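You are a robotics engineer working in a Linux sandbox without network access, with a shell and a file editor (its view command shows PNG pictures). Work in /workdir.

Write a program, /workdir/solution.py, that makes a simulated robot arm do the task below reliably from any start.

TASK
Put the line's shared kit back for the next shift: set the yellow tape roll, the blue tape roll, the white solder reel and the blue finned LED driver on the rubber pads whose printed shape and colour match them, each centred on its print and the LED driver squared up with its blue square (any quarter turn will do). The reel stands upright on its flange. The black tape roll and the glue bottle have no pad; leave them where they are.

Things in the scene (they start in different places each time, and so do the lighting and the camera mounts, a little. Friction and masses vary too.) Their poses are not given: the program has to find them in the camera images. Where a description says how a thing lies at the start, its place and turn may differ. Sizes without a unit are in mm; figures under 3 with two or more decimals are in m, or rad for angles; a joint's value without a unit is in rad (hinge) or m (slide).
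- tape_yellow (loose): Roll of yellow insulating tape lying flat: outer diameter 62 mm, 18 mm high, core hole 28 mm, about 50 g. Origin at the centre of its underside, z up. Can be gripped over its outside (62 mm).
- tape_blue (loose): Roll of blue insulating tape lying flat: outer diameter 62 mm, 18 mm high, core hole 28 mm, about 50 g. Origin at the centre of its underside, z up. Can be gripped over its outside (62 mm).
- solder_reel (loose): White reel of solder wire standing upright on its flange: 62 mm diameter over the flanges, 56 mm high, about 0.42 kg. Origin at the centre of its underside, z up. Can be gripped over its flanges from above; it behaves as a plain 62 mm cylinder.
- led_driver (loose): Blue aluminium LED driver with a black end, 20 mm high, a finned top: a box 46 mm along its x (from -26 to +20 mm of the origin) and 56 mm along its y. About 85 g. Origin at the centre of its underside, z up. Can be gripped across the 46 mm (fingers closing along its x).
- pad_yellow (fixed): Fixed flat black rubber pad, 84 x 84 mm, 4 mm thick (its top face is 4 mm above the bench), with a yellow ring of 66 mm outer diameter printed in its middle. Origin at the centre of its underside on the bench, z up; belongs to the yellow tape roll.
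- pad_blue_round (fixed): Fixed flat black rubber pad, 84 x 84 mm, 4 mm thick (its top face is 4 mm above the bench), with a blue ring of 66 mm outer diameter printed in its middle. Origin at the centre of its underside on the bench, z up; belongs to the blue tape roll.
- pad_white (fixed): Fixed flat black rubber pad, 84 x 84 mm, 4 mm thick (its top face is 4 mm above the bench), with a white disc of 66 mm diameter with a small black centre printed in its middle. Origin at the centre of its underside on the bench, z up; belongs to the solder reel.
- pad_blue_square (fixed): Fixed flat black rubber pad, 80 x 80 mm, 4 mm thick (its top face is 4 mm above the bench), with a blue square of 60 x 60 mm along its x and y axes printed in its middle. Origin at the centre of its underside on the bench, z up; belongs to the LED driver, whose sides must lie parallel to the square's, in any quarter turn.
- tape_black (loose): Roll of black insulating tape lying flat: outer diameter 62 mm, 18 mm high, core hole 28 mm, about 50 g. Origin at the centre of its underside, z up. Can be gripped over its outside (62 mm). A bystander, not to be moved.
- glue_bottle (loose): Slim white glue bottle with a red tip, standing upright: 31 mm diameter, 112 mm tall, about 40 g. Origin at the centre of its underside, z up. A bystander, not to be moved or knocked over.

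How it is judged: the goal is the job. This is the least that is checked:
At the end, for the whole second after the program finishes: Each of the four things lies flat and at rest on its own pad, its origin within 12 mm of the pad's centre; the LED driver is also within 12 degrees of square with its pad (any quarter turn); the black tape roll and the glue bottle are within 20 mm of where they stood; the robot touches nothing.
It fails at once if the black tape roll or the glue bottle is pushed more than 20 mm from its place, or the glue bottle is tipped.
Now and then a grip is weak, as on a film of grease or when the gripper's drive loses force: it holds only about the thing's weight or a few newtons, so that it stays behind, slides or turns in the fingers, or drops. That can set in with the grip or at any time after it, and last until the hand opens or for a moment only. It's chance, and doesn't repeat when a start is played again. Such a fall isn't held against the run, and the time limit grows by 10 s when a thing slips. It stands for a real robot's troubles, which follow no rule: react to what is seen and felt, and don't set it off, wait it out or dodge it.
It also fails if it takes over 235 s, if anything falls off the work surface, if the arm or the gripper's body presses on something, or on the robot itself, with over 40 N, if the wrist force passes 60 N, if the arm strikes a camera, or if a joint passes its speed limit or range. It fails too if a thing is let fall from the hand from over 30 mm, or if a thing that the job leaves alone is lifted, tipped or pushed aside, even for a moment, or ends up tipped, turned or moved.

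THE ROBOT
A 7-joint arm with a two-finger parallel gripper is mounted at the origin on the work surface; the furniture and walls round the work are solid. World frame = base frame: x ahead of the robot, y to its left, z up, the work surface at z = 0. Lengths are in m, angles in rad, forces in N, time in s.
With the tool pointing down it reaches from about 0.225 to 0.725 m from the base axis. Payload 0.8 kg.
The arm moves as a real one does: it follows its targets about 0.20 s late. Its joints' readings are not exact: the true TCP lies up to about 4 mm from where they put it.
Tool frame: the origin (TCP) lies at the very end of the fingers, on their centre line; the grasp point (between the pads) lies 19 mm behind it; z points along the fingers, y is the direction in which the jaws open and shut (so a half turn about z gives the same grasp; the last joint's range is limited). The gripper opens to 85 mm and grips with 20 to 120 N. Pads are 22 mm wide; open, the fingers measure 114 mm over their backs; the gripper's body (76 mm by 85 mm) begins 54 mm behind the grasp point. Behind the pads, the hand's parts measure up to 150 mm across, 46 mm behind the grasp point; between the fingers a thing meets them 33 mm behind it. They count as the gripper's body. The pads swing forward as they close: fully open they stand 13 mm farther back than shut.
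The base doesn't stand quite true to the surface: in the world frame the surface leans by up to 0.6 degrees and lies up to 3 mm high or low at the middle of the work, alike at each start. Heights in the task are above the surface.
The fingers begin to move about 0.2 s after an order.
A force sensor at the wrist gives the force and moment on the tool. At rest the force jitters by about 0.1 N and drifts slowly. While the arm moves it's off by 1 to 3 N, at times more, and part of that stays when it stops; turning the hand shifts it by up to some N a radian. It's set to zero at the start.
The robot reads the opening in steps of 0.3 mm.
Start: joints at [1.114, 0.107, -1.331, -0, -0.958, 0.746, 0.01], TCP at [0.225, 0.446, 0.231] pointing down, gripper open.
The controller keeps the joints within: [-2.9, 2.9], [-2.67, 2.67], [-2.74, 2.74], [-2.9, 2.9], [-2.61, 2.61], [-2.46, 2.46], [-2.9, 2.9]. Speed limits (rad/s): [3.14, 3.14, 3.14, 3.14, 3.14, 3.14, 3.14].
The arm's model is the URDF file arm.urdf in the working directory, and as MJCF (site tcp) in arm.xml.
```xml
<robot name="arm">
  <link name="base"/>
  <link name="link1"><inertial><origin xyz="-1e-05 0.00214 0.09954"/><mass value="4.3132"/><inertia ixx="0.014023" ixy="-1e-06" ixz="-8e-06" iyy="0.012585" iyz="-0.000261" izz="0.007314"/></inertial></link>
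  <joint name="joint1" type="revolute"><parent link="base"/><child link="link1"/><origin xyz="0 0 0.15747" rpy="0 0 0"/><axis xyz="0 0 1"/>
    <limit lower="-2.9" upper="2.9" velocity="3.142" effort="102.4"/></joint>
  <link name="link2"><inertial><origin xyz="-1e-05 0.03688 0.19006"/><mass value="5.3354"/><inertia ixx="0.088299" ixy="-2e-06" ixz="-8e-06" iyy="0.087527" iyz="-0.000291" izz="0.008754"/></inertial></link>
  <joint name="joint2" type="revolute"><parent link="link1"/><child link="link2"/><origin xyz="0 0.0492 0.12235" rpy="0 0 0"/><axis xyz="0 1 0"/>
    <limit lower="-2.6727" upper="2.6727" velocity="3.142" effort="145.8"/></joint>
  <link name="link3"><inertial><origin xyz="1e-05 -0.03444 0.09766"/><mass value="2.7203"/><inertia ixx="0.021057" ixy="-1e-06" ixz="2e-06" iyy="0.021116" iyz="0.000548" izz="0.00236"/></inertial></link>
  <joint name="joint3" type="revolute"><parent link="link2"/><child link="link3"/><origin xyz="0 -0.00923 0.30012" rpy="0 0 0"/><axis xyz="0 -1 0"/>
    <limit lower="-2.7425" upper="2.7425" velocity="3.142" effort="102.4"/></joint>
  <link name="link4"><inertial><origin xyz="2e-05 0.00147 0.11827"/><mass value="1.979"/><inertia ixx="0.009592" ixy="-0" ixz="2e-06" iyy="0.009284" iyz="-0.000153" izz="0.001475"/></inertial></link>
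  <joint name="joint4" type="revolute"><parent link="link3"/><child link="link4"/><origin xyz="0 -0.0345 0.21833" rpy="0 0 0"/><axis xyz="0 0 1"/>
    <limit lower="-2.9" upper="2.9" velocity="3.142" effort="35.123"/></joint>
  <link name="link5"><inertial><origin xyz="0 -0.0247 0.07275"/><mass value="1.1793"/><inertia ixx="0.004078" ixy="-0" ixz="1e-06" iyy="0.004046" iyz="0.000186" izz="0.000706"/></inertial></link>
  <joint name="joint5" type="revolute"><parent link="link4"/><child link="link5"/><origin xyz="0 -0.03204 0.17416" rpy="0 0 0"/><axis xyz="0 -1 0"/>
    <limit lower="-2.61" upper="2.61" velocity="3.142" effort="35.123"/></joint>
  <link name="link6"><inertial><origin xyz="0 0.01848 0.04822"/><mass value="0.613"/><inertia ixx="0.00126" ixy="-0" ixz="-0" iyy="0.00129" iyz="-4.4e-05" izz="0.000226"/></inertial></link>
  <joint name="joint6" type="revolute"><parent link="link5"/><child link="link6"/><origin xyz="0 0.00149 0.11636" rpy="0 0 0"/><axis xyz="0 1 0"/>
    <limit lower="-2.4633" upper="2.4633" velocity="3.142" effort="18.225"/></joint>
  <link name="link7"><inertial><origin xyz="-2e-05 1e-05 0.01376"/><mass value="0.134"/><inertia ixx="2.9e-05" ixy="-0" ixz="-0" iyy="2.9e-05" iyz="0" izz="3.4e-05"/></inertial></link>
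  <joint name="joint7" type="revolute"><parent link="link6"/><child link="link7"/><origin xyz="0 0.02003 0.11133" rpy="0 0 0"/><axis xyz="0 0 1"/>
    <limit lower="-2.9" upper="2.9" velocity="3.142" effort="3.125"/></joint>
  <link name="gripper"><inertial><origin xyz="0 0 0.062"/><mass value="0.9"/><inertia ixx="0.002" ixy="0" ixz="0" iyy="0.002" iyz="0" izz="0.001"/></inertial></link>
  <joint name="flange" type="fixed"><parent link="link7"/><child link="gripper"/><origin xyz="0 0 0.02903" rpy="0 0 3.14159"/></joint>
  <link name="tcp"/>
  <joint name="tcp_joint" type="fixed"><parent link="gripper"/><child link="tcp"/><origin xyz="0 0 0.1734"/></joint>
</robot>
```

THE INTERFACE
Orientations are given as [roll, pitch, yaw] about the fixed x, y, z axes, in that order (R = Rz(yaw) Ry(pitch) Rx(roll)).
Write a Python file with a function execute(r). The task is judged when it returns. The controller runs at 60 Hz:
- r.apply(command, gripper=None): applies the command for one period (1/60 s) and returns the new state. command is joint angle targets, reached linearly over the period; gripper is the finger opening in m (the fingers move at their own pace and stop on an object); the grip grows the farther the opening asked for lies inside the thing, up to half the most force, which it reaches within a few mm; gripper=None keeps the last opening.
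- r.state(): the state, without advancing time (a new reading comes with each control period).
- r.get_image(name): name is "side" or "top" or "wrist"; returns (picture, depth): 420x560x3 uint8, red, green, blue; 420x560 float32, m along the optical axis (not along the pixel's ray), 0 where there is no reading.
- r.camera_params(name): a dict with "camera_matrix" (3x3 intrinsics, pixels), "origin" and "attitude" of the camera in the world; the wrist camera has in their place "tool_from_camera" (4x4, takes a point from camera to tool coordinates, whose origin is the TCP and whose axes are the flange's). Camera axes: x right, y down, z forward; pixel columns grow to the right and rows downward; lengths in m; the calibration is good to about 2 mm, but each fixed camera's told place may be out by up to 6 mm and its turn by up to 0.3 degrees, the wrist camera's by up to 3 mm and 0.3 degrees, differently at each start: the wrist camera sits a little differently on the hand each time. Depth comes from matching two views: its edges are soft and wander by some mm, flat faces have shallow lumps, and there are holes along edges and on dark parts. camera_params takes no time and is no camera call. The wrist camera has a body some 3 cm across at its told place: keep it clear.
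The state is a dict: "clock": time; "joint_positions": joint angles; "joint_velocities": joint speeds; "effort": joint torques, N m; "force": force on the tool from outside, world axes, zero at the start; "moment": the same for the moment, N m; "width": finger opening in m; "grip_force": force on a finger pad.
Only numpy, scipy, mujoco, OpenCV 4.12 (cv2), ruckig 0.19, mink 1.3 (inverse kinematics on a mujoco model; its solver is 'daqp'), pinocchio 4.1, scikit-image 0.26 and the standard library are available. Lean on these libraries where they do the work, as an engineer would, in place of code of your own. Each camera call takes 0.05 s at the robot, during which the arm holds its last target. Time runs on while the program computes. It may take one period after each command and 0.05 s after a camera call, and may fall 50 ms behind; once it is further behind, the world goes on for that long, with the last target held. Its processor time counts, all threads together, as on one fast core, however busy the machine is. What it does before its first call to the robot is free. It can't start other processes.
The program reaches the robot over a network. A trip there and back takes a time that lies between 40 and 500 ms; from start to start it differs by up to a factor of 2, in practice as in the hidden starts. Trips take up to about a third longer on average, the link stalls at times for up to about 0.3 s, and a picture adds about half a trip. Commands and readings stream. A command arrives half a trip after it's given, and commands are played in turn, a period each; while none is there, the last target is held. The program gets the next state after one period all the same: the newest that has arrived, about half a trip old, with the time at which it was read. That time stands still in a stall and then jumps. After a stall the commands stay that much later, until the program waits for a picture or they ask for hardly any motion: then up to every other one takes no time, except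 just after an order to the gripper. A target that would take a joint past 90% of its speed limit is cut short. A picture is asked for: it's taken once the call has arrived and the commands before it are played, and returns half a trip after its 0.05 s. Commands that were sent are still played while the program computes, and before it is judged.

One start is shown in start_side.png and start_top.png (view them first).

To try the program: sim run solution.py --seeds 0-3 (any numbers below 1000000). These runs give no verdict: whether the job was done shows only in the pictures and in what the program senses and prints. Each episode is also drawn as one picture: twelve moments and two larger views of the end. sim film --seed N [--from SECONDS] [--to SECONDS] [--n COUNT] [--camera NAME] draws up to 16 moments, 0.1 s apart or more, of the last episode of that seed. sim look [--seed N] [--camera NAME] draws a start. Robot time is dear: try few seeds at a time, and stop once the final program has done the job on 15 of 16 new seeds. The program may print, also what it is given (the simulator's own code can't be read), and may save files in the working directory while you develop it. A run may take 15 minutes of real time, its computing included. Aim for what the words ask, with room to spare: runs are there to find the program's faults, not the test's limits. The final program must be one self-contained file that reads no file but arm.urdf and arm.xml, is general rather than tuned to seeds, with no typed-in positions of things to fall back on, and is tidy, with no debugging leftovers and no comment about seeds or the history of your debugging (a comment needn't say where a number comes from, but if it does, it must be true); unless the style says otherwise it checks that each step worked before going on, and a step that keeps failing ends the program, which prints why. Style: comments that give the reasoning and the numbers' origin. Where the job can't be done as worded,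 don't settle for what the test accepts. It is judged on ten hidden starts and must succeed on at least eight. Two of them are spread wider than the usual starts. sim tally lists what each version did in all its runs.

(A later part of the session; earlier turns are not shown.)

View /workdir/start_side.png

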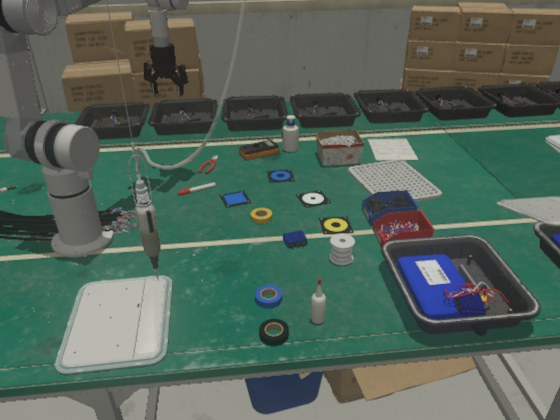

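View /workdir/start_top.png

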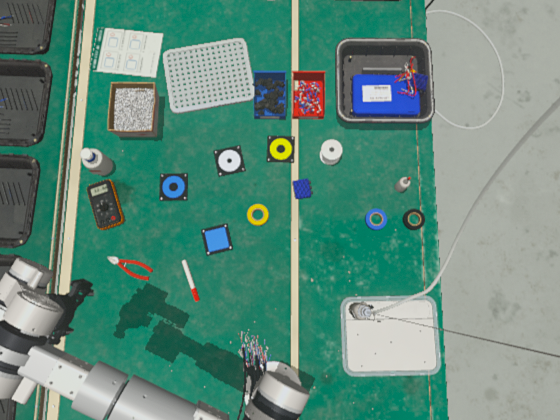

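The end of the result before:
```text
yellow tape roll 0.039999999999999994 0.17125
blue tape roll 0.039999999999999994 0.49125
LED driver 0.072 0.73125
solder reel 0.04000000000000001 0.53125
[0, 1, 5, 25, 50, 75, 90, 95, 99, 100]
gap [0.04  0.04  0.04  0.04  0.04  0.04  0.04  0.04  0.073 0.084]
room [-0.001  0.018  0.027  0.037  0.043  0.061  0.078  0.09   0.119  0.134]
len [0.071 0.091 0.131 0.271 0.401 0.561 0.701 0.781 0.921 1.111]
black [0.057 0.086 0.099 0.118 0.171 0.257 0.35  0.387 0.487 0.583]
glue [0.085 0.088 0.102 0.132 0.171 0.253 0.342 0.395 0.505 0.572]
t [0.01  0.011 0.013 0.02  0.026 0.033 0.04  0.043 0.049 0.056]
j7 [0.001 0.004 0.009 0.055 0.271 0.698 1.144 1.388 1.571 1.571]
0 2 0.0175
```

```bash
cd /workdir; sed -n 1,260p solution.py
```

```bash
cd /workdir; sed -n '400,$p' solution.py
```

```bash
cd /workdir; sim run solution.py --seeds 5 & sim run solution.py --seeds 8; wait
```

```text
"""Put two tape rolls, a solder reel and an LED driver back on their printed pads.

The top camera finds everything roughly; the wrist camera measures each pad and
thing from close by, first on the bench and again in the hand. Things are carried
low and round their neighbours, so that one that slips lands flat on the bare
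bench, where it is found and picked up again. Each placing is checked with the
wrist camera, and the whole job once more with the top camera.

Units are m, rad, N and s. A pose is [x, y, z, yaw] of the TCP, tool pointing down.
"""
from dataclasses import dataclass

import cv2
import mink
import mujoco
import numpy as np
import ruckig
from scipy import ndimage
from scipy.spatial.transform import Rotation
from skimage.graph import route_through_array

cv2.setNumThreads(1)  # processor time counts for all threads together

DT = 1 / 60
OPEN = 0.085          # the gripper's full opening
PAD_TOP = 0.004       # the pads' thickness
LOOK_HEIGHT = 0.15    # clears the 112 mm bottle and centres what is below in the wrist picture
CARRY_GAP = 0.040     # under a carried thing: a reel that slips falls clear of the fingers
PAUSE_GAP = 0.010     # under a thing for the last look before it is set down
SQUEEZE = 0.015       # asked inside a thing: full grip, and the fingers close if it goes
MAX_OFFSET = 0.005    # a placing is done again beyond these: under half of the
MAX_SKEW = np.radians(5)  # 12 mm and 12 degrees allowed
MAX_TILT = np.radians(6)  # a level face reads up to about 3 degrees
MIN_ROOM = 0.004      # least gap from the hand's boxes to a neighbour
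ATTEMPTS = 5          # per thing
# Least score of a shape match. True ones score about 0.7 to 0.9 from the top camera
# and 0.85 to 0.98 from the wrist; 1 would be perfect.
TOP_SCORE, WRIST_SCORE = 0.5, 0.7


class Failed(Exception):
    """The job can't go on."""


class Retry(Exception):
    """This attempt on a thing went wrong, and another may work."""


def wrap(angle, period):
    return (angle + period / 2) % period - period / 2


def azimuth(xy):
    return np.arctan2(xy[1], xy[0])


def turned(xy, yaw):
    """Coordinates of the points xy in axes that are turned by yaw."""
    c, s = np.cos(yaw), np.sin(yaw)
    return xy[..., 0] * c + xy[..., 1] * s, xy[..., 1] * c - xy[..., 0] * s


def plane_z(plane, xy):
    """Height at xy of the plane [a, b, c]: z = a x + b y + c."""
    return xy[..., 0] * plane[0] + xy[..., 1] * plane[1] + plane[2]


# ---------------------------------------------------------------- what to look for

@dataclass(frozen=True)
class Shape:
    """A coloured top face: a ring (size, hole) or a rectangle (size along x, length along y)."""
    name: str
    colour: str
    height: float
    size: float
    hole: float = 0.0
    length: float = 0.0
    lead: float = 0.0  # how far the thing's centre lies from the face's, along x

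    @property
    def radius(self):
        return np.hypot(self.size, self.length) / 2

    @property
    def period(self):
        """The turn after which a rectangle looks the same."""
        return np.pi / 2 if self.length == self.size else np.pi

    def template(self, step, yaw):
        """The face, and the pixels that count: the face, its hole and a 6 mm band round it."""
        n = int((self.radius + 0.009) / step)
        x, y = turned(np.moveaxis(np.mgrid[-n:n + 1, -n:n + 1], 0, -1) * step, yaw)
        if self.length:
            outside = np.maximum(abs(x) - self.size / 2, abs(y) - self.length / 2)
        else:
            outside = np.hypot(x, y) - self.size / 2
            if self.hole:
                outside = np.maximum(outside, self.hole / 2 - np.hypot(x, y))
        return np.clip(0.5 - outside / step, 0, 1).astype(np.float32), (outside < 0.006).astype(np.float32)


# Sizes are the task's, except the holes, which were measured in wrist pictures.
# A roll's "hole" takes in its cardboard core, which hasn't the roll's colour. The
# driver's blue body runs from -26 to +20 mm, and its black end juts out beyond that.
PAD_OF = {
    Shape("yellow tape roll", "yellow", 0.018, 0.062, hole=0.036):
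        Shape("yellow ring pad", "yellow", PAD_TOP, 0.066, hole=0.027),
    Shape("blue tape roll", "blue", 0.018, 0.062, hole=0.036):
        Shape("blue ring pad", "blue", PAD_TOP, 0.066, hole=0.027),
    Shape("LED driver", "blue", 0.020, 0.046, length=0.056, lead=0.003):
        Shape("blue square pad", "blue", PAD_TOP, 0.060, length=0.060),
    Shape("solder reel", "white", 0.056, 0.062, hole=0.014):
        Shape("white disc pad", "white", PAD_TOP, 0.066, hole=0.015),
}
BLACK_TAPE = Shape("black tape roll", "black", 0.018, 0.062, hole=0.036)
BOTTLE = Shape("glue bottle", "white or red", 0.112, 0.031)
BYSTANDERS = (BLACK_TAPE, BOTTLE)


@dataclass
class Sighting:
    xy: np.ndarray
    yaw: float
    top: float         # world z of the middle of the top face
    slope: np.ndarray  # the face's rise along x and y, against the bench
    score: float

    @property
    def tilt(self):
        return np.arctan(np.linalg.norm(self.slope))

    def point_towards(self, heading):
        """Settle the half turn that a rectangle's outline leaves open."""
        self.yaw = heading + wrap(self.yaw - heading, np.pi)

    def centre(self, shape):
        return self.xy + shape.lead * np.array([np.cos(self.yaw), np.sin(self.yaw)])


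def misfit(thing, seen, pad):
    """How far a thing is off its pad's centre, and how far out of square."""
    skew = abs(wrap(seen.yaw - pad.yaw, np.pi / 2)) if thing.length else 0.0
    return np.linalg.norm(seen.centre(thing) - pad.xy), skew


# ---------------------------------------------------------------- vision

def correlation(image, face, mask, contrast):
    """Normalised correlation under a mask, marked down where the image has less than this contrast."""
    weights = mask / mask.sum()
    face = face - (face * weights).sum()
    product, mean, square = (cv2.matchTemplate(a, b, cv2.TM_CCORR) for a, b in
                             [(image, face * weights), (image, weights), (image ** 2, weights)])
    return product / np.sqrt(np.maximum(square - mean ** 2, (contrast / 2) ** 2) * (face ** 2 * weights).sum())


class View:
    """One colour and depth picture, put into world coordinates.

    Heights are taken from the bench as fitted in the same picture, which cancels
    the bench's lean and most of the camera's own error. Shapes are matched on the
    picture as projected onto the plane of their top face, where they have their
    true size, and a pixel counts only if both its colour and its height fit:
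    that tells a roll from the print it lies on.
    """

    def __init__(self, picture, depth, camera_matrix, world_from_camera, min_score):
        self.k, self.pose, self.min_score = np.array(camera_matrix), world_from_camera, min_score
        v, u = np.indices(depth.shape)
        rays = np.dstack([u, v, np.ones_like(u)]) @ (self.pose[:3, :3] @ np.linalg.inv(self.k)).T
        depth = cv2.medianBlur(depth, 3)
        self.valid = depth > 0
        self.points = rays * depth[..., None] + self.pose[:3, 3]

        # The arm's shadow takes two thirds off the brightness but leaves the hue.
        # The hue ranges (0-180) lie round the hues seen in the pictures.
        hue, sat, value = cv2.split(cv2.cvtColor(picture, cv2.COLOR_RGB2HSV))
        green = (hue > 65) & (hue < 93) & (sat > 80) & self.valid
        green &= (abs(self.points[..., 2]) < 0.03) & (np.hypot(*self.points[..., :2].T).T < 0.9)
        if green.sum() < 2000:
            raise Failed("the bench is not in the picture")
        bright = value > 0.55 * np.percentile(value[green], 90)
        white = bright & (sat < 55)
        self.colours = {
            "yellow": (hue > 17) & (hue < 38) & (sat > 80),
            "blue": (hue > 92) & (hue < 130) & (sat > 60) & (value > 35),
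            "white": white,
            "white or red": white | (((hue < 10) | (hue > 170)) & bright),
            "black": ~bright & (sat < 110),
        }
        self.brightness = np.sqrt(value / 255)
        self.bench = self._fit_plane(self.points[green], 0.004)
        self.height = self.height_over(self.bench)

    @staticmethod
    def _fit_plane(points, tolerance):
        """The plane, no steeper than 45 degrees, that most points lie on (RANSAC)."""
        points = points[::len(points) // 2000 + 1]
        a, z = np.c_[points[:, :2], np.ones(len(points))], points[:, 2]
        picks = np.random.default_rng(0).integers(len(z), size=(80, 3))
        planes = (np.linalg.pinv(a[picks]) @ z[picks][..., None])[..., 0]
        votes = (abs(planes @ a.T - z) < tolerance).sum(axis=1)
        plane = planes[np.argmax(votes * (np.hypot(planes[:, 0], planes[:, 1]) < 1))]
        for _ in range(2):
            near = abs(a @ plane - z) < tolerance
            plane = np.linalg.lstsq(a[near], z[near], rcond=None)[0]
        return plane

    def height_over(self, plane):
        return (self.points[..., 2] - plane_z(plane, self.points)).astype(np.float32)

    def project(self, image, plane, xy):
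        """The image's values where it shows the points of the plane at xy."""
        world = np.dstack([xy, plane_z(plane, xy)])
        pixels = (world - self.pose[:3, 3]) @ self.pose[:3, :3] @ self.k.T
        pixels = (pixels[..., :2] / pixels[..., 2:]).astype(np.float32)
        return cv2.remap(image.astype(np.float32), pixels, None, cv2.INTER_LINEAR)

    def _match(self, shape, plane, band, centre, reach, step, yaws, taken=()):
        """The best fit of the shape within reach of centre, or None; band is (low, high) about the plane."""
        height = self.height_over(plane)
        evidence = 1.0 * (self.colours[shape.colour] & (band[0] < height) & (height < band[1]))
        evidence[~self.valid | (height > band[1] + 0.01)] = 0.5  # unread or hidden: says nothing
        contrast = 0.85
        if shape in PAD_OF.values():
            # Glare lends the black rubber the print's hue, but the print stays the brighter.
            evidence, contrast = evidence * self.brightness, 0.5
        templates = [shape.template(step, yaw) for yaw in yaws]
        rim = len(templates[0][0]) // 2
        n = int(reach / step) + rim
        grid = centre + np.moveaxis(np.mgrid[-n:n + 1, -n:n + 1], 0, -1) * step
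        flat = self.project(evidence, plane, grid)
        if shape.length:  # bridge the grooves between the driver's fins
            flat = cv2.morphologyEx(flat, cv2.MORPH_CLOSE, np.ones([2 * int(0.002 / step) + 1] * 2))
        # Blurred, a face that looks a little too small or large still peaks at its middle.
        flat = cv2.GaussianBlur(flat, None, 0.0008 / step)
        grid = grid[rim:-rim, rim:-rim]
        scores = np.array([correlation(flat, *template, contrast) for template in templates])
        # Beyond the arm's reach stand bins with things of the same colours.
        scores[:, np.linalg.norm(grid, axis=-1) > 0.78] = -1
        for xy in taken:
            scores[:, np.linalg.norm(grid - xy, axis=-1) < 0.04] = -1
        turn, i, j = np.unravel_index(np.argmax(scores), scores.shape)
        if scores[turn, i, j] < self.min_score:
            return None
        return Sighting(grid[i, j], yaws[turn], plane_z(plane, grid[i, j]),
                        (plane - self.bench)[:2], scores[turn, i, j])

    def _refine(self, shape, plane, band, centre, reach, taken=()):
        """Match in steps of 2 mm and 6 degrees, then of 0.5 mm and 0.5 degrees."""
        coarse = np.arange(0, shape.period, np.radians(6)) if shape.length else [0.0]
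        seen = self._match(shape, plane, band, centre, reach, 0.002, coarse, taken)
        if seen is None:
            return None
        fine = seen.yaw + np.radians(np.arange(-6, 6.1, 0.5)) if shape.length else [0.0]
        return self._match(shape, plane, band, seen.xy, 0.004, 0.0005, fine)

    def search(self, shape, centre=(0.4, 0.0), reach=0.6, taken=()):
        """Find a shape on the bench or on a pad; by default anywhere, but not at the taken places."""
```

```text
        """A test for whether the tool is pushed up by this much more than it is now."""
        zero = self.state["force"][2]
        return lambda: self.state["force"][2] - zero > newtons

    def picture(self, camera):
        """Picture, depth and calibration, taken at rest."""
        if not self.settle():
            raise Failed("the arm doesn't reach its target")
        picture, depth = self.robot.get_image(camera)
        self.state = self.robot.state()
        return picture, depth, self.robot.camera_params(camera)


# ---------------------------------------------------------------- keeping clear

# Boxes round the hand in the tool frame: middle along x, half sizes along x and y,
# underside above the TCP. From the task's figures, rounded outward.
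HAND = [
    (0.0, 0.012, 0.057, 0.000),    # open fingers
    (0.0, 0.022, 0.075, 0.045),    # their linkage
    (0.0, 0.040, 0.045, 0.070),    # body
    (0.045, 0.045, 0.040, 0.120),  # wrist camera
    (0.0, 0.060, 0.060, 0.170),    # wrist
]
CELL = 0.01
CELLS = np.moveaxis(np.mgrid[0:81, -75:76], 0, -1) * CELL


def gaps(obstacles, pose, box):
    """Level distance from a box on the hand to each obstacle [x, y, radius, height]."""
    x, y = turned(obstacles[:, :2] - pose[:2], pose[3])
    return np.hypot(np.maximum(abs(x - box[0]) - box[1], 0),
                    np.maximum(abs(y) - box[2], 0)) - obstacles[:, 2]


def clearance(obstacles, pose):
    """Least gap from the hand to whatever stands tall enough to meet it (z from the bench)."""
    return min(gaps(obstacles[obstacles[:, 3] > pose[2] + box[3] - 0.005], pose, box).min(initial=1.0)
               for box in HAND)


def safe_height(obstacles, poses, boxes):
    """Lowest TCP height that passes 12 mm over all that comes within 15 mm of the boxes."""
    return max(obstacles[gaps(obstacles, pose, box) < 0.015, 3].max(initial=-1.0) + 0.012 - box[3]
               for pose in poses for box in boxes)


def footprint(obstacles):
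    cells = np.zeros(CELLS.shape[:2], np.uint8)
    for x, y, radius in np.rint((obstacles[:, :3] - np.r_[CELLS[0, 0], 0]) / CELL).astype(int).tolist():
        cv2.circle(cells, (y, x), radius, 1, -1)
    return cells > 0


def route(start, goal, zones):
    """A smooth level path that keeps off each zone (cells, berth, weight) as far as it pays."""
    out_of_reach = abs(np.linalg.norm(CELLS, axis=-1) - 0.5) > 0.25
    cost = np.ones(CELLS.shape[:2])
    for cells, berth, weight in [(out_of_reach, 0.04, 300), *zones]:
        if cells.any():
            cost += weight * np.maximum(1 - ndimage.distance_transform_edt(~cells) * CELL / berth, 0) ** 2
    ends = np.clip(np.rint((np.array([start, goal]) - CELLS[0, 0]) / CELL), 0, np.subtract(cost.shape, 1))
    steps = np.array(route_through_array(cost, *ends.astype(int).tolist())[0])
    corners = np.vstack([start, CELLS[steps[1:-1, 0], steps[1:-1, 1]], goal])
    # Eight points a cell, rounded off over 2.5 cells; mirroring the ends keeps them in place.
    points = np.linspace(corners[:-1], corners[1:], 8, endpoint=False, axis=1).reshape(-1, 2)
    padded = np.pad(np.vstack([points, goal]), [(80, 80), (0, 0)], "reflect", reflect_type="odd")
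    return ndimage.gaussian_filter1d(padded, 20, axis=0)[80:-80]


# ---------------------------------------------------------------- the job

@dataclass
class Hold:
    """How a thing was gripped."""
    height: float  # of the TCP over its underside
    turn: float    # its yaw less the tool's


def grip_height(thing, width):
    """TCP height over a thing's underside for gripping it."""
    # The fingertips stay 6 mm above the underside, twice the wrist camera's height
    # error, and reach at most 25 mm down a thing. Part open they stand back from the
    # TCP: 13 mm at full opening, and about as its square, for they swing on an arc.
    return max(0.006, thing.height - 0.025) - 0.013 * (width / OPEN) ** 2


class Job:
    def __init__(self, robot):
        self.arm = Arm(robot)
        self.home = self.arm.pose.copy()  # there the arm hides nothing from the top camera
        self.wrist_shift = np.zeros(3)    # corrections to the told camera places
        self.top_shift = np.zeros(3)
        self.where = {}                   # Shape -> its latest Sighting
        self.stature = {}                 # Shape -> its height as the wrist camera reads it
        self.felt = []                    # (Shape, yaw) of grips where the fingers met something
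        self.clutter = np.zeros((0, 4))
        self.off_bench = np.zeros(CELLS.shape[:2], bool)
        self.bench_z = 0.0                # where the wrist camera last saw it

    def say(self, text):
        print(f"{self.arm.state['clock']:5.1f} s  {text}")

    # ---- looking

    def top_view(self):
        self.hover(self.home[:2], self.home[3], self.home[2])
        picture, depth, told = self.arm.picture("top")
        pose = np.eye(4)
        pose[:3, :3] = Rotation.from_euler("xyz", told["attitude"]).as_matrix()
        pose[:3, 3] = told["origin"] + self.top_shift
        return View(picture, depth, told["camera_matrix"], pose, TOP_SCORE)

    def wrist_view(self):
        picture, depth, told = self.arm.picture("wrist")
        mount = np.array(told["tool_from_camera"])
        mount[:3, 3] += self.wrist_shift
        view = View(picture, depth, told["camera_matrix"], self.arm.frame() @ mount, WRIST_SCORE)
        self.bench_z = plane_z(view.bench, self.arm.pose)
        return view

    def survey(self):
        """Find everything from above, then measure the pads with the wrist camera."""
        view = self.top_view()
        self.where = view.search_all([*PAD_OF, *PAD_OF.values(), *BYSTANDERS])
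        self.map_clutter(view)

        pads = sorted(PAD_OF.values(), key=lambda pad: -azimuth(self.where[pad].xy))
        self.calibrate_wrist(pads[0])
        close = {pad: self.look_at_pad(pad, azimuth(self.where[pad].xy)) for pad in pads}
        # The pads, seen by both cameras, show how far the top camera is out.
        self.top_shift[:2] = np.mean([close[pad].xy - self.where[pad].xy for pad in pads], axis=0)
        for seen in self.where.values():
            seen.xy = seen.xy + self.top_shift[:2]
        self.clutter[:, :2] += self.top_shift[:2]
        self.where.update(close)
        self.say("found the four things, their pads and the two bystanders")

    def map_clutter(self, view):
        """Note the bench's edge and whatever else stands on it or hangs low over it."""
        self.off_bench = view.project(view.valid & (view.height < -0.05), view.bench, CELLS) > 0.5
        # Cords overhead trail false depths along their edges, down to the bench: drop
        # what borders on something high, and what is under 7 pixels (20 mm) wide.
        overhead = ndimage.binary_dilation(view.valid & (view.height > 0.35), iterations=4)
        standing = ndimage.binary_opening(view.valid & (view.height > 0.015) & ~overhead, np.ones((7, 7)))
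        xy, height = view.points[standing][:, :2], view.height[standing]
        other = np.linalg.norm(xy, axis=1) < 0.85
        for shape in [*PAD_OF, *BYSTANDERS]:
            other &= np.linalg.norm(xy - self.where[shape].xy, axis=1) > shape.radius + 0.02
        for spot in np.linspace([0, 0], self.arm.pose[:2], 12):  # the arm itself
            other &= np.linalg.norm(xy - spot, axis=1) > 0.16
        cells, index = np.unique(np.rint(xy[other] / CELL), axis=0, return_inverse=True)
        tallest = np.zeros(len(cells))
        np.maximum.at(tallest, index.ravel(), height[other])
        self.clutter = np.c_[cells * CELL, np.full(len(cells), CELL / 2), tallest]

    def look_at_pad(self, pad, yaw):
        self.hover(self.where[pad].xy, yaw)
        for _ in range(2):
            seen = self.wrist_view().search(pad, self.where[pad].xy, 0.04)
            if seen:
                return seen
        raise Failed(f"the wrist camera can't find the {pad.name}")

    def calibrate_wrist(self, pad):
        """A half turn of the hand reverses the wrist camera's error in a pad's place."""
        yaw = azimuth(self.where[pad].xy) + np.pi / 2
        error = (self.look_at_pad(pad, yaw).xy - self.look_at_pad(pad, yaw - np.pi).xy) / 2
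        self.wrist_shift = self.arm.frame()[:3, :3].T @ np.r_[error, 0]
        if np.linalg.norm(error) > 0.010:  # its place and turn allow for about 6 mm
            raise Failed("the wrist camera is far from its told place")

    def look_at(self, thing, yaw):
        """Measure a thing from right above, searching more widely if it has moved."""
        for attempt in range(4):
            self.hover(self.where[thing].xy, yaw)
            view = self.wrist_view()
            seen = view.search(thing, self.where[thing].xy, 0.15)
            centre = seen.xy if seen else self.where[thing].xy
            # It may lie on a pad or lean on a neighbour: from 6 mm under its own height upward.
            seen = view.measure(thing, centre, self.bench_z + thing.height + 0.014, 0.020) or seen
            if seen and np.linalg.norm(seen.xy - self.arm.pose[:2]) < 0.025:
                self.where[thing] = seen
                self.stature.setdefault(thing, seen.top - self.bench_z)
                if thing.lead:
                    seen.point_towards(view.black_end(thing, seen))
                return seen
            seen = seen or self.top_view().search(thing)
            if seen is None:
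                break
            self.where[thing], yaw = seen, azimuth(seen.xy)
        raise Failed(f"the {thing.name} is nowhere to be seen lying flat")

    # ---- planning

    def cylinders(self, shapes):
        """Obstacle rows for the shapes, tall enough for one that stands on a pad."""
        return np.array([[*self.where[s].xy, s.radius, s.height + PAD_TOP] for s in shapes])

    def obstacles(self, but=None):
        shapes = [s for s in [*PAD_OF, *BYSTANDERS] if s is not but]
        return np.vstack([self.cylinders(shapes), self.clutter])

    def best_grip(self, thing, xy, square_to, widths):
        """The (yaw, width across, clearance) with most room for the hand round a thing at xy.

        A round thing allows any yaw. For the driver the fingers close along the direction
        square_to or across it, and meet the first or the second of the widths.
        """
        # Within a quarter turn of the bearing, the camera faces away from the arm.
        bearing = azimuth(xy)
        if thing.length:
            grips = zip(bearing + wrap(square_to + np.array([np.pi / 2, 0]) - bearing, np.pi), widths)
        else:
            grips = [(yaw, thing.size) for yaw in bearing + np.radians(np.arange(-90, 91, 10))]
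        obstacles = self.obstacles(thing)
        grips = [(yaw, width, clearance(obstacles, np.r_[xy, grip_height(thing, width), yaw]))
                 for yaw, width in grips]

        def merit(grip):
            # Room counts up to 35 mm. The driver's wide way must gain 20 mm of it, a way
            # that met something counts as 25 mm less, and little wrist turn breaks ties.
            yaw, width, room = grip
            blocked = any(t is thing and abs(wrap(yaw - tried, np.pi)) < 0.6 for t, tried in self.felt)
            return min(room, 0.035) - 2 * width - 0.025 * blocked - 0.002 * abs(yaw - bearing)

        return max(grips, key=merit)

    def pick_grip(self, thing):
        seen = self.where[thing]
        return self.best_grip(thing, seen.xy, seen.yaw, (thing.size, thing.length))

    def place_grip(self, thing):
        pad = self.where[PAD_OF[thing]]
        return self.best_grip(thing, pad.xy, pad.yaw, (thing.size, thing.size))

    def path_to(self, xy, yaw, zones=()):
        """Poses at the present height from here to xy, turning evenly on the way."""
        # What the hand can't rise over (the hanging screwdriver) outweighs all else.
        hanging = footprint(self.clutter[self.clutter[:, 3] > LOOK_HEIGHT - 0.02])
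        points = route(self.arm.pose[:2], xy, [(hanging, 0.125, 1e5), *zones])
        return np.c_[points, np.full(len(points), self.arm.pose[2]),
                     np.linspace(self.arm.pose[3], yaw, len(points))]

    def carry_path(self, thing, hold, yaw):
        """The lowest of a few level paths from here to over the thing's pad."""
        obstacles = self.obstacles(thing)
        load = (0.0, thing.radius, thing.radius, -hold.height)
        # In case it falls, pass over nothing and stay in from the edge; give more room
        # to what a fall or the fingers could knock, and most to what the linkage could.
        anything = footprint(obstacles) | self.off_bench
        knockable = footprint(np.vstack([self.cylinders(BYSTANDERS), obstacles[obstacles[:, 3] > 0.028]]))
        tall = footprint(obstacles[obstacles[:, 3] > 0.09])
        paths = []
        for side_weight, tall_weight in [(100, 200), (100, 5000), (3000, 5000)]:
            zones = [(anything, 0.07, 20), (knockable, 0.09, side_weight), (tall, 0.12, tall_weight)]
            path = self.path_to(self.where[PAD_OF[thing]].xy, yaw, zones)
            needed = safe_height(obstacles, path[::8], [*HAND, load])
            path[:, 2] = self.bench_z + max(needed, CARRY_GAP + hold.height)
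            paths.append(path)
        # A millimetre of height is worth a detour of about 2 cm (16 points).
        return min(paths, key=lambda path: path[0, 2] + len(path) * 0.001 / 16)

    # ---- moving

    def hover(self, xy, yaw, z=LOOK_HEIGHT):
        """Take the empty hand up, then over everything on the bench to xy."""
        if self.arm.pose[2] < LOOK_HEIGHT - 0.001:
            self.arm.to_height(LOOK_HEIGHT, 0.2)
        if np.allclose(self.arm.pose, [*xy, z, yaw], atol=0.005):
            return
        path = self.path_to(xy, yaw)
        path[:, 2] = np.linspace(self.arm.pose[2], z, len(path))
        self.arm.follow(path, 0.25)

    def pick(self, thing):
        """Grip a thing that has just been measured, and return how it is held."""
        arm, seen = self.arm, self.where[thing]
        yaw, width, room = self.pick_grip(thing)
        if room < MIN_ROOM:
            raise Failed(f"there is no room for the hand round the {thing.name}")
        arm.grip(min(OPEN, width + 0.026))
        arm.follow([*seen.xy, LOOK_HEIGHT, yaw], 0.25)
        # Tops read about 2 mm low against the bench, and the driver's fins lower still.
        underside = max(seen.top - thing.height, self.bench_z - 0.002)
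        hold = Hold(grip_height(thing, width), seen.yaw - yaw)
        bumped = arm.guard(10.0)  # well above the 1 to 3 N that motion adds
        if not (arm.to_height(seen.top + 0.005, 0.15, bumped)
                and arm.to_height(underside + hold.height, 0.03, bumped) and arm.settle(bumped)):
            self.felt.append((thing, yaw))
            raise Retry("the fingers met something on the way down")
        arm.grip(width - SQUEEZE)
        if abs(arm.state["width"] - width) > 0.007:
            found = arm.state["width"]
            arm.grip(OPEN)
            raise Retry(f"the fingers stopped at {found * 1000:.0f} mm")
        return hold

    def lost(self, thing):
        """Whether the fingers are empty. While they aren't, keeps track of where the thing would fall."""
        if not self.arm.empty():
            self.where[thing].xy = self.arm.read_pose()[:2]
        return self.arm.empty()

    def move_held(self, thing, poses, speed):
        """Move a gripped thing and come to rest; stops at once if it slips out."""
        self.arm.follow(poses, speed, lambda: self.lost(thing))
        self.arm.settle(lambda: self.lost(thing))
        if self.lost(thing):
            raise Retry("it slipped out of the fingers")

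    def carry(self, thing, hold, yaw):
        """Lift a gripped thing and take it over its pad."""
        path = self.carry_path(thing, hold, yaw)
        if path[0, 2] > self.bench_z + LOOK_HEIGHT + 0.03:  # more than it takes to clear the bottle
            self.arm.grip(OPEN)
            raise Failed(f"there is no clear way from the {thing.name} to its pad")
        self.move_held(thing, path[0], 0.10)
        self.move_held(thing, path, 0.18)
        self.move_held(thing, [*path[-1, :2], self.bench_z + CARRY_GAP + hold.height, yaw], 0.08)

    def line_up(self, thing, hold, aim):
        """Measure the thing in the hand and bring it just over its print.

        Returns the TCP's height over the thing's lowest point, or None if it can't be made out.
        """
        arm, pad = self.arm, self.where[PAD_OF[thing]]
        view = self.wrist_view()
        tcp = arm.read_pose()
        seen = view.measure(thing, tcp[:2], tcp[2] - hold.height + thing.height - 0.004, 0.022)
        if seen is None:
            return None
        seen.point_towards(tcp[3] + hold.turn)
        lowest = tcp[2] - seen.top + self.stature[thing] * np.cos(seen.tilt) + thing.radius * np.sin(seen.tilt)
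        turn = wrap(pad.yaw - seen.yaw, np.pi / 2) if thing.length else 0.0
        offset = np.array(turned(seen.centre(thing) - tcp[:2], -turn))
        z = min(arm.pose[2], self.bench_z + PAD_TOP + PAUSE_GAP + lowest)
        # Slowly: were it to drop now, the fingers would shut and come down on top of it
        # for up to a second before the readings say so.
        self.move_held(thing, [*(aim - offset), z, tcp[3] + turn], 0.012)
        return lowest

    def place(self, thing, hold, aim):
        """Set a held thing down on the pad below, its centre at aim, and let go."""
        arm = self.arm
        lowest = hold.height
        for _ in range(2):  # the second look catches any sliding on the way down
            lowest = self.line_up(thing, hold, aim) or lowest
        if self.lost(thing):
            raise Retry("it slipped out of the fingers")
        # The arm gives about 1 mm for 3 N and its readings come up to a second late, so
        # creep, and aim only 2 mm past the expected touch.
        touched = arm.guard(4.0)
        if arm.to_height(self.bench_z + PAD_TOP + lowest - 0.002, 0.006, touched):
            arm.settle(touched)
        if touched():  # take the load off before letting go
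            arm.to_height(arm.read_pose()[2], 0.02)
        arm.grip(OPEN)
        if arm.state["width"] < OPEN - 0.005:
            raise Failed(f"the gripper doesn't let go of the {thing.name}")

    def put_back(self, thing, nudge=None):
        """Move a thing until the wrist camera sees it centred and square on its pad.

        With a nudge it is placed anew in any case, aimed that much off the centre.
        """
        pad, yaw = self.where[PAD_OF[thing]], self.pick_grip(thing)[0]
        aim = pad.xy if nudge is None else pad.xy + nudge
        for attempt in range(ATTEMPTS + 1):
            offset, skew = misfit(thing, self.look_at(thing, yaw), pad)
            if offset < MAX_OFFSET and skew < MAX_SKEW and (nudge is None or attempt > 0):
                self.say(f"{thing.name}: on its pad, {describe(thing, offset, skew)}")
                return
            if attempt == ATTEMPTS:
                raise Failed(f"the {thing.name} isn't on its pad after {ATTEMPTS} attempts")
            if offset < 0.05:
                self.say(f"{thing.name}: {describe(thing, offset, skew)}, placing it again")
            place_yaw, _, room = self.place_grip(thing)
            if room < MIN_ROOM:
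                raise Failed(f"there is no room for the hand at the {PAD_OF[thing].name}")
            try:
                hold = self.pick(thing)
                self.carry(thing, hold, place_yaw)
                self.place(thing, hold, aim)
            except Retry as trouble:
                self.say(f"{thing.name}: {trouble}")
                self.arm.to_height(LOOK_HEIGHT, 0.2)
                self.arm.grip(OPEN)
            yaw = self.arm.pose[3]

    def make_flat(self, thing):
        """A centred thing that leans rests on something: try once more, 3 mm away from its high side."""
        seen = self.where[thing]
        if seen.tilt > MAX_TILT:
            self.say(f"{thing.name}: leans by {np.degrees(seen.tilt):.0f} degrees")
            self.put_back(thing, -0.003 * seen.slope / np.linalg.norm(seen.slope))
        if self.where[thing].tilt > MAX_TILT:
            raise Failed(f"the {thing.name} can't lie flat in the middle of its pad: something is under it")

    def run(self):
        self.survey()
        start = {shape: self.where[shape].xy for shape in BYSTANDERS}
        waiting = list(PAD_OF)
        while waiting:
            # A thing that is hemmed in waits until its neighbours have gone.
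            thing = max(waiting, key=lambda t: min(self.pick_grip(t)[2], 0.02))
            self.put_back(thing)
            waiting.remove(thing)
        for thing in PAD_OF:
            self.make_flat(thing)

        # Later work could have knocked a thing off its place. The top camera is the
        # coarser one, so where it doubts, the wrist camera decides.
        view = self.top_view()
        for thing, pad_shape in PAD_OF.items():
            pad = self.where[pad_shape]
            seen = view.search(thing, pad.xy, 0.04)
            if seen:
                seen.point_towards(self.where[thing].yaw)
                offset, skew = misfit(thing, seen, pad)
                self.say(f"from above, {thing.name}: {describe(thing, offset, skew)}")
            if not seen or offset > 1.5 * MAX_OFFSET or skew > 1.5 * MAX_SKEW:
                self.put_back(thing)
                self.make_flat(thing)
        for shape in BYSTANDERS:
            seen = view.search(shape, start[shape], 0.04)
            if seen is None or np.linalg.norm(seen.xy - start[shape]) > 0.010:
                raise Failed(f"the {shape.name} no longer seems to be where it stood")
            self.say(f"from above, {shape.name}: {np.linalg.norm(seen.xy - start[shape]) * 1000:.1f} mm "
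                     "from where it stood")
        self.say("done")


def describe(thing, offset, skew):
    text = f"{offset * 1000:.1f} mm off centre"
    return f"{text}, {np.degrees(skew):.1f} degrees out of square" if thing.length else text


def execute(r):
    job = Job(r)
    try:
        job.run()
    except Failed as reason:
        job.say(f"stopped: {reason}")
```

```text
seed 8: ran (128.3 s, 2.48 s of it while the program computed)
  peaks (forces smoothed over 0.04 s; joint_speed as a share of its limit): {'wrist_N': 12.11, 'joint_speed': 0.53}
  printed:
     20.0 s  found the four things, their pads and the two bystanders
     40.6 s  yellow tape roll: on its pad, 2.1 mm off centre
     65.5 s  blue tape roll: on its pad, 1.4 mm off centre
     94.8 s  LED driver: on its pad, 1.5 mm off centre, 1.0 degrees out of square
    119.7 s  solder reel: on its pad, 2.0 mm off centre
    123.0 s  from above, yellow tape roll: 1.8 mm off centre
    123.0 s  from above, blue tape roll: 1.6 mm off centre
    123.0 s  from above, LED driver: 2.0 mm off centre, 8.5 degrees out of square
    126.5 s  LED driver: on its pad, 1.4 mm off centre, 1.5 degrees out of square
    126.5 s  from above, solder reel: 3.0 mm off centre
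    126.5 s  from above, black tape roll: 0.0 mm from where it stood
    126.5 s  from above, glue bottle: 1.6 mm from where it stood
    126.5 s  done
seed 8 drawn, picture: /workdir/pics/film_18_8.png
1 run
seed 5: ran (142.9 s, 2.73 s of it while the program computed)
  peaks (forces smoothed over 0.04 s; joint_speed as a share of its limit): {'wrist_N': 15.27, 'joint_speed': 0.53}
  printed:
     20.1 s  found the four things, their pads and the two bystanders
     46.6 s  yellow tape roll: on its pad, 1.2 mm off centre
     72.3 s  blue tape roll: on its pad, 1.6 mm off centre
     95.6 s  LED driver: on its pad, 2.3 mm off centre, 0.0 degrees out of square
    121.0 s  solder reel: on its pad, 1.5 mm off centre
    121.0 s  LED driver: leans by 9 degrees
    123.5 s  LED driver: 2.3 mm off centre, 0.5 degrees out of square, placing it again
    141.2 s  stopped: the arm doesn't reach its target
seed 5 drawn, picture: /workdir/pics/film_17_5.png
1 run
```

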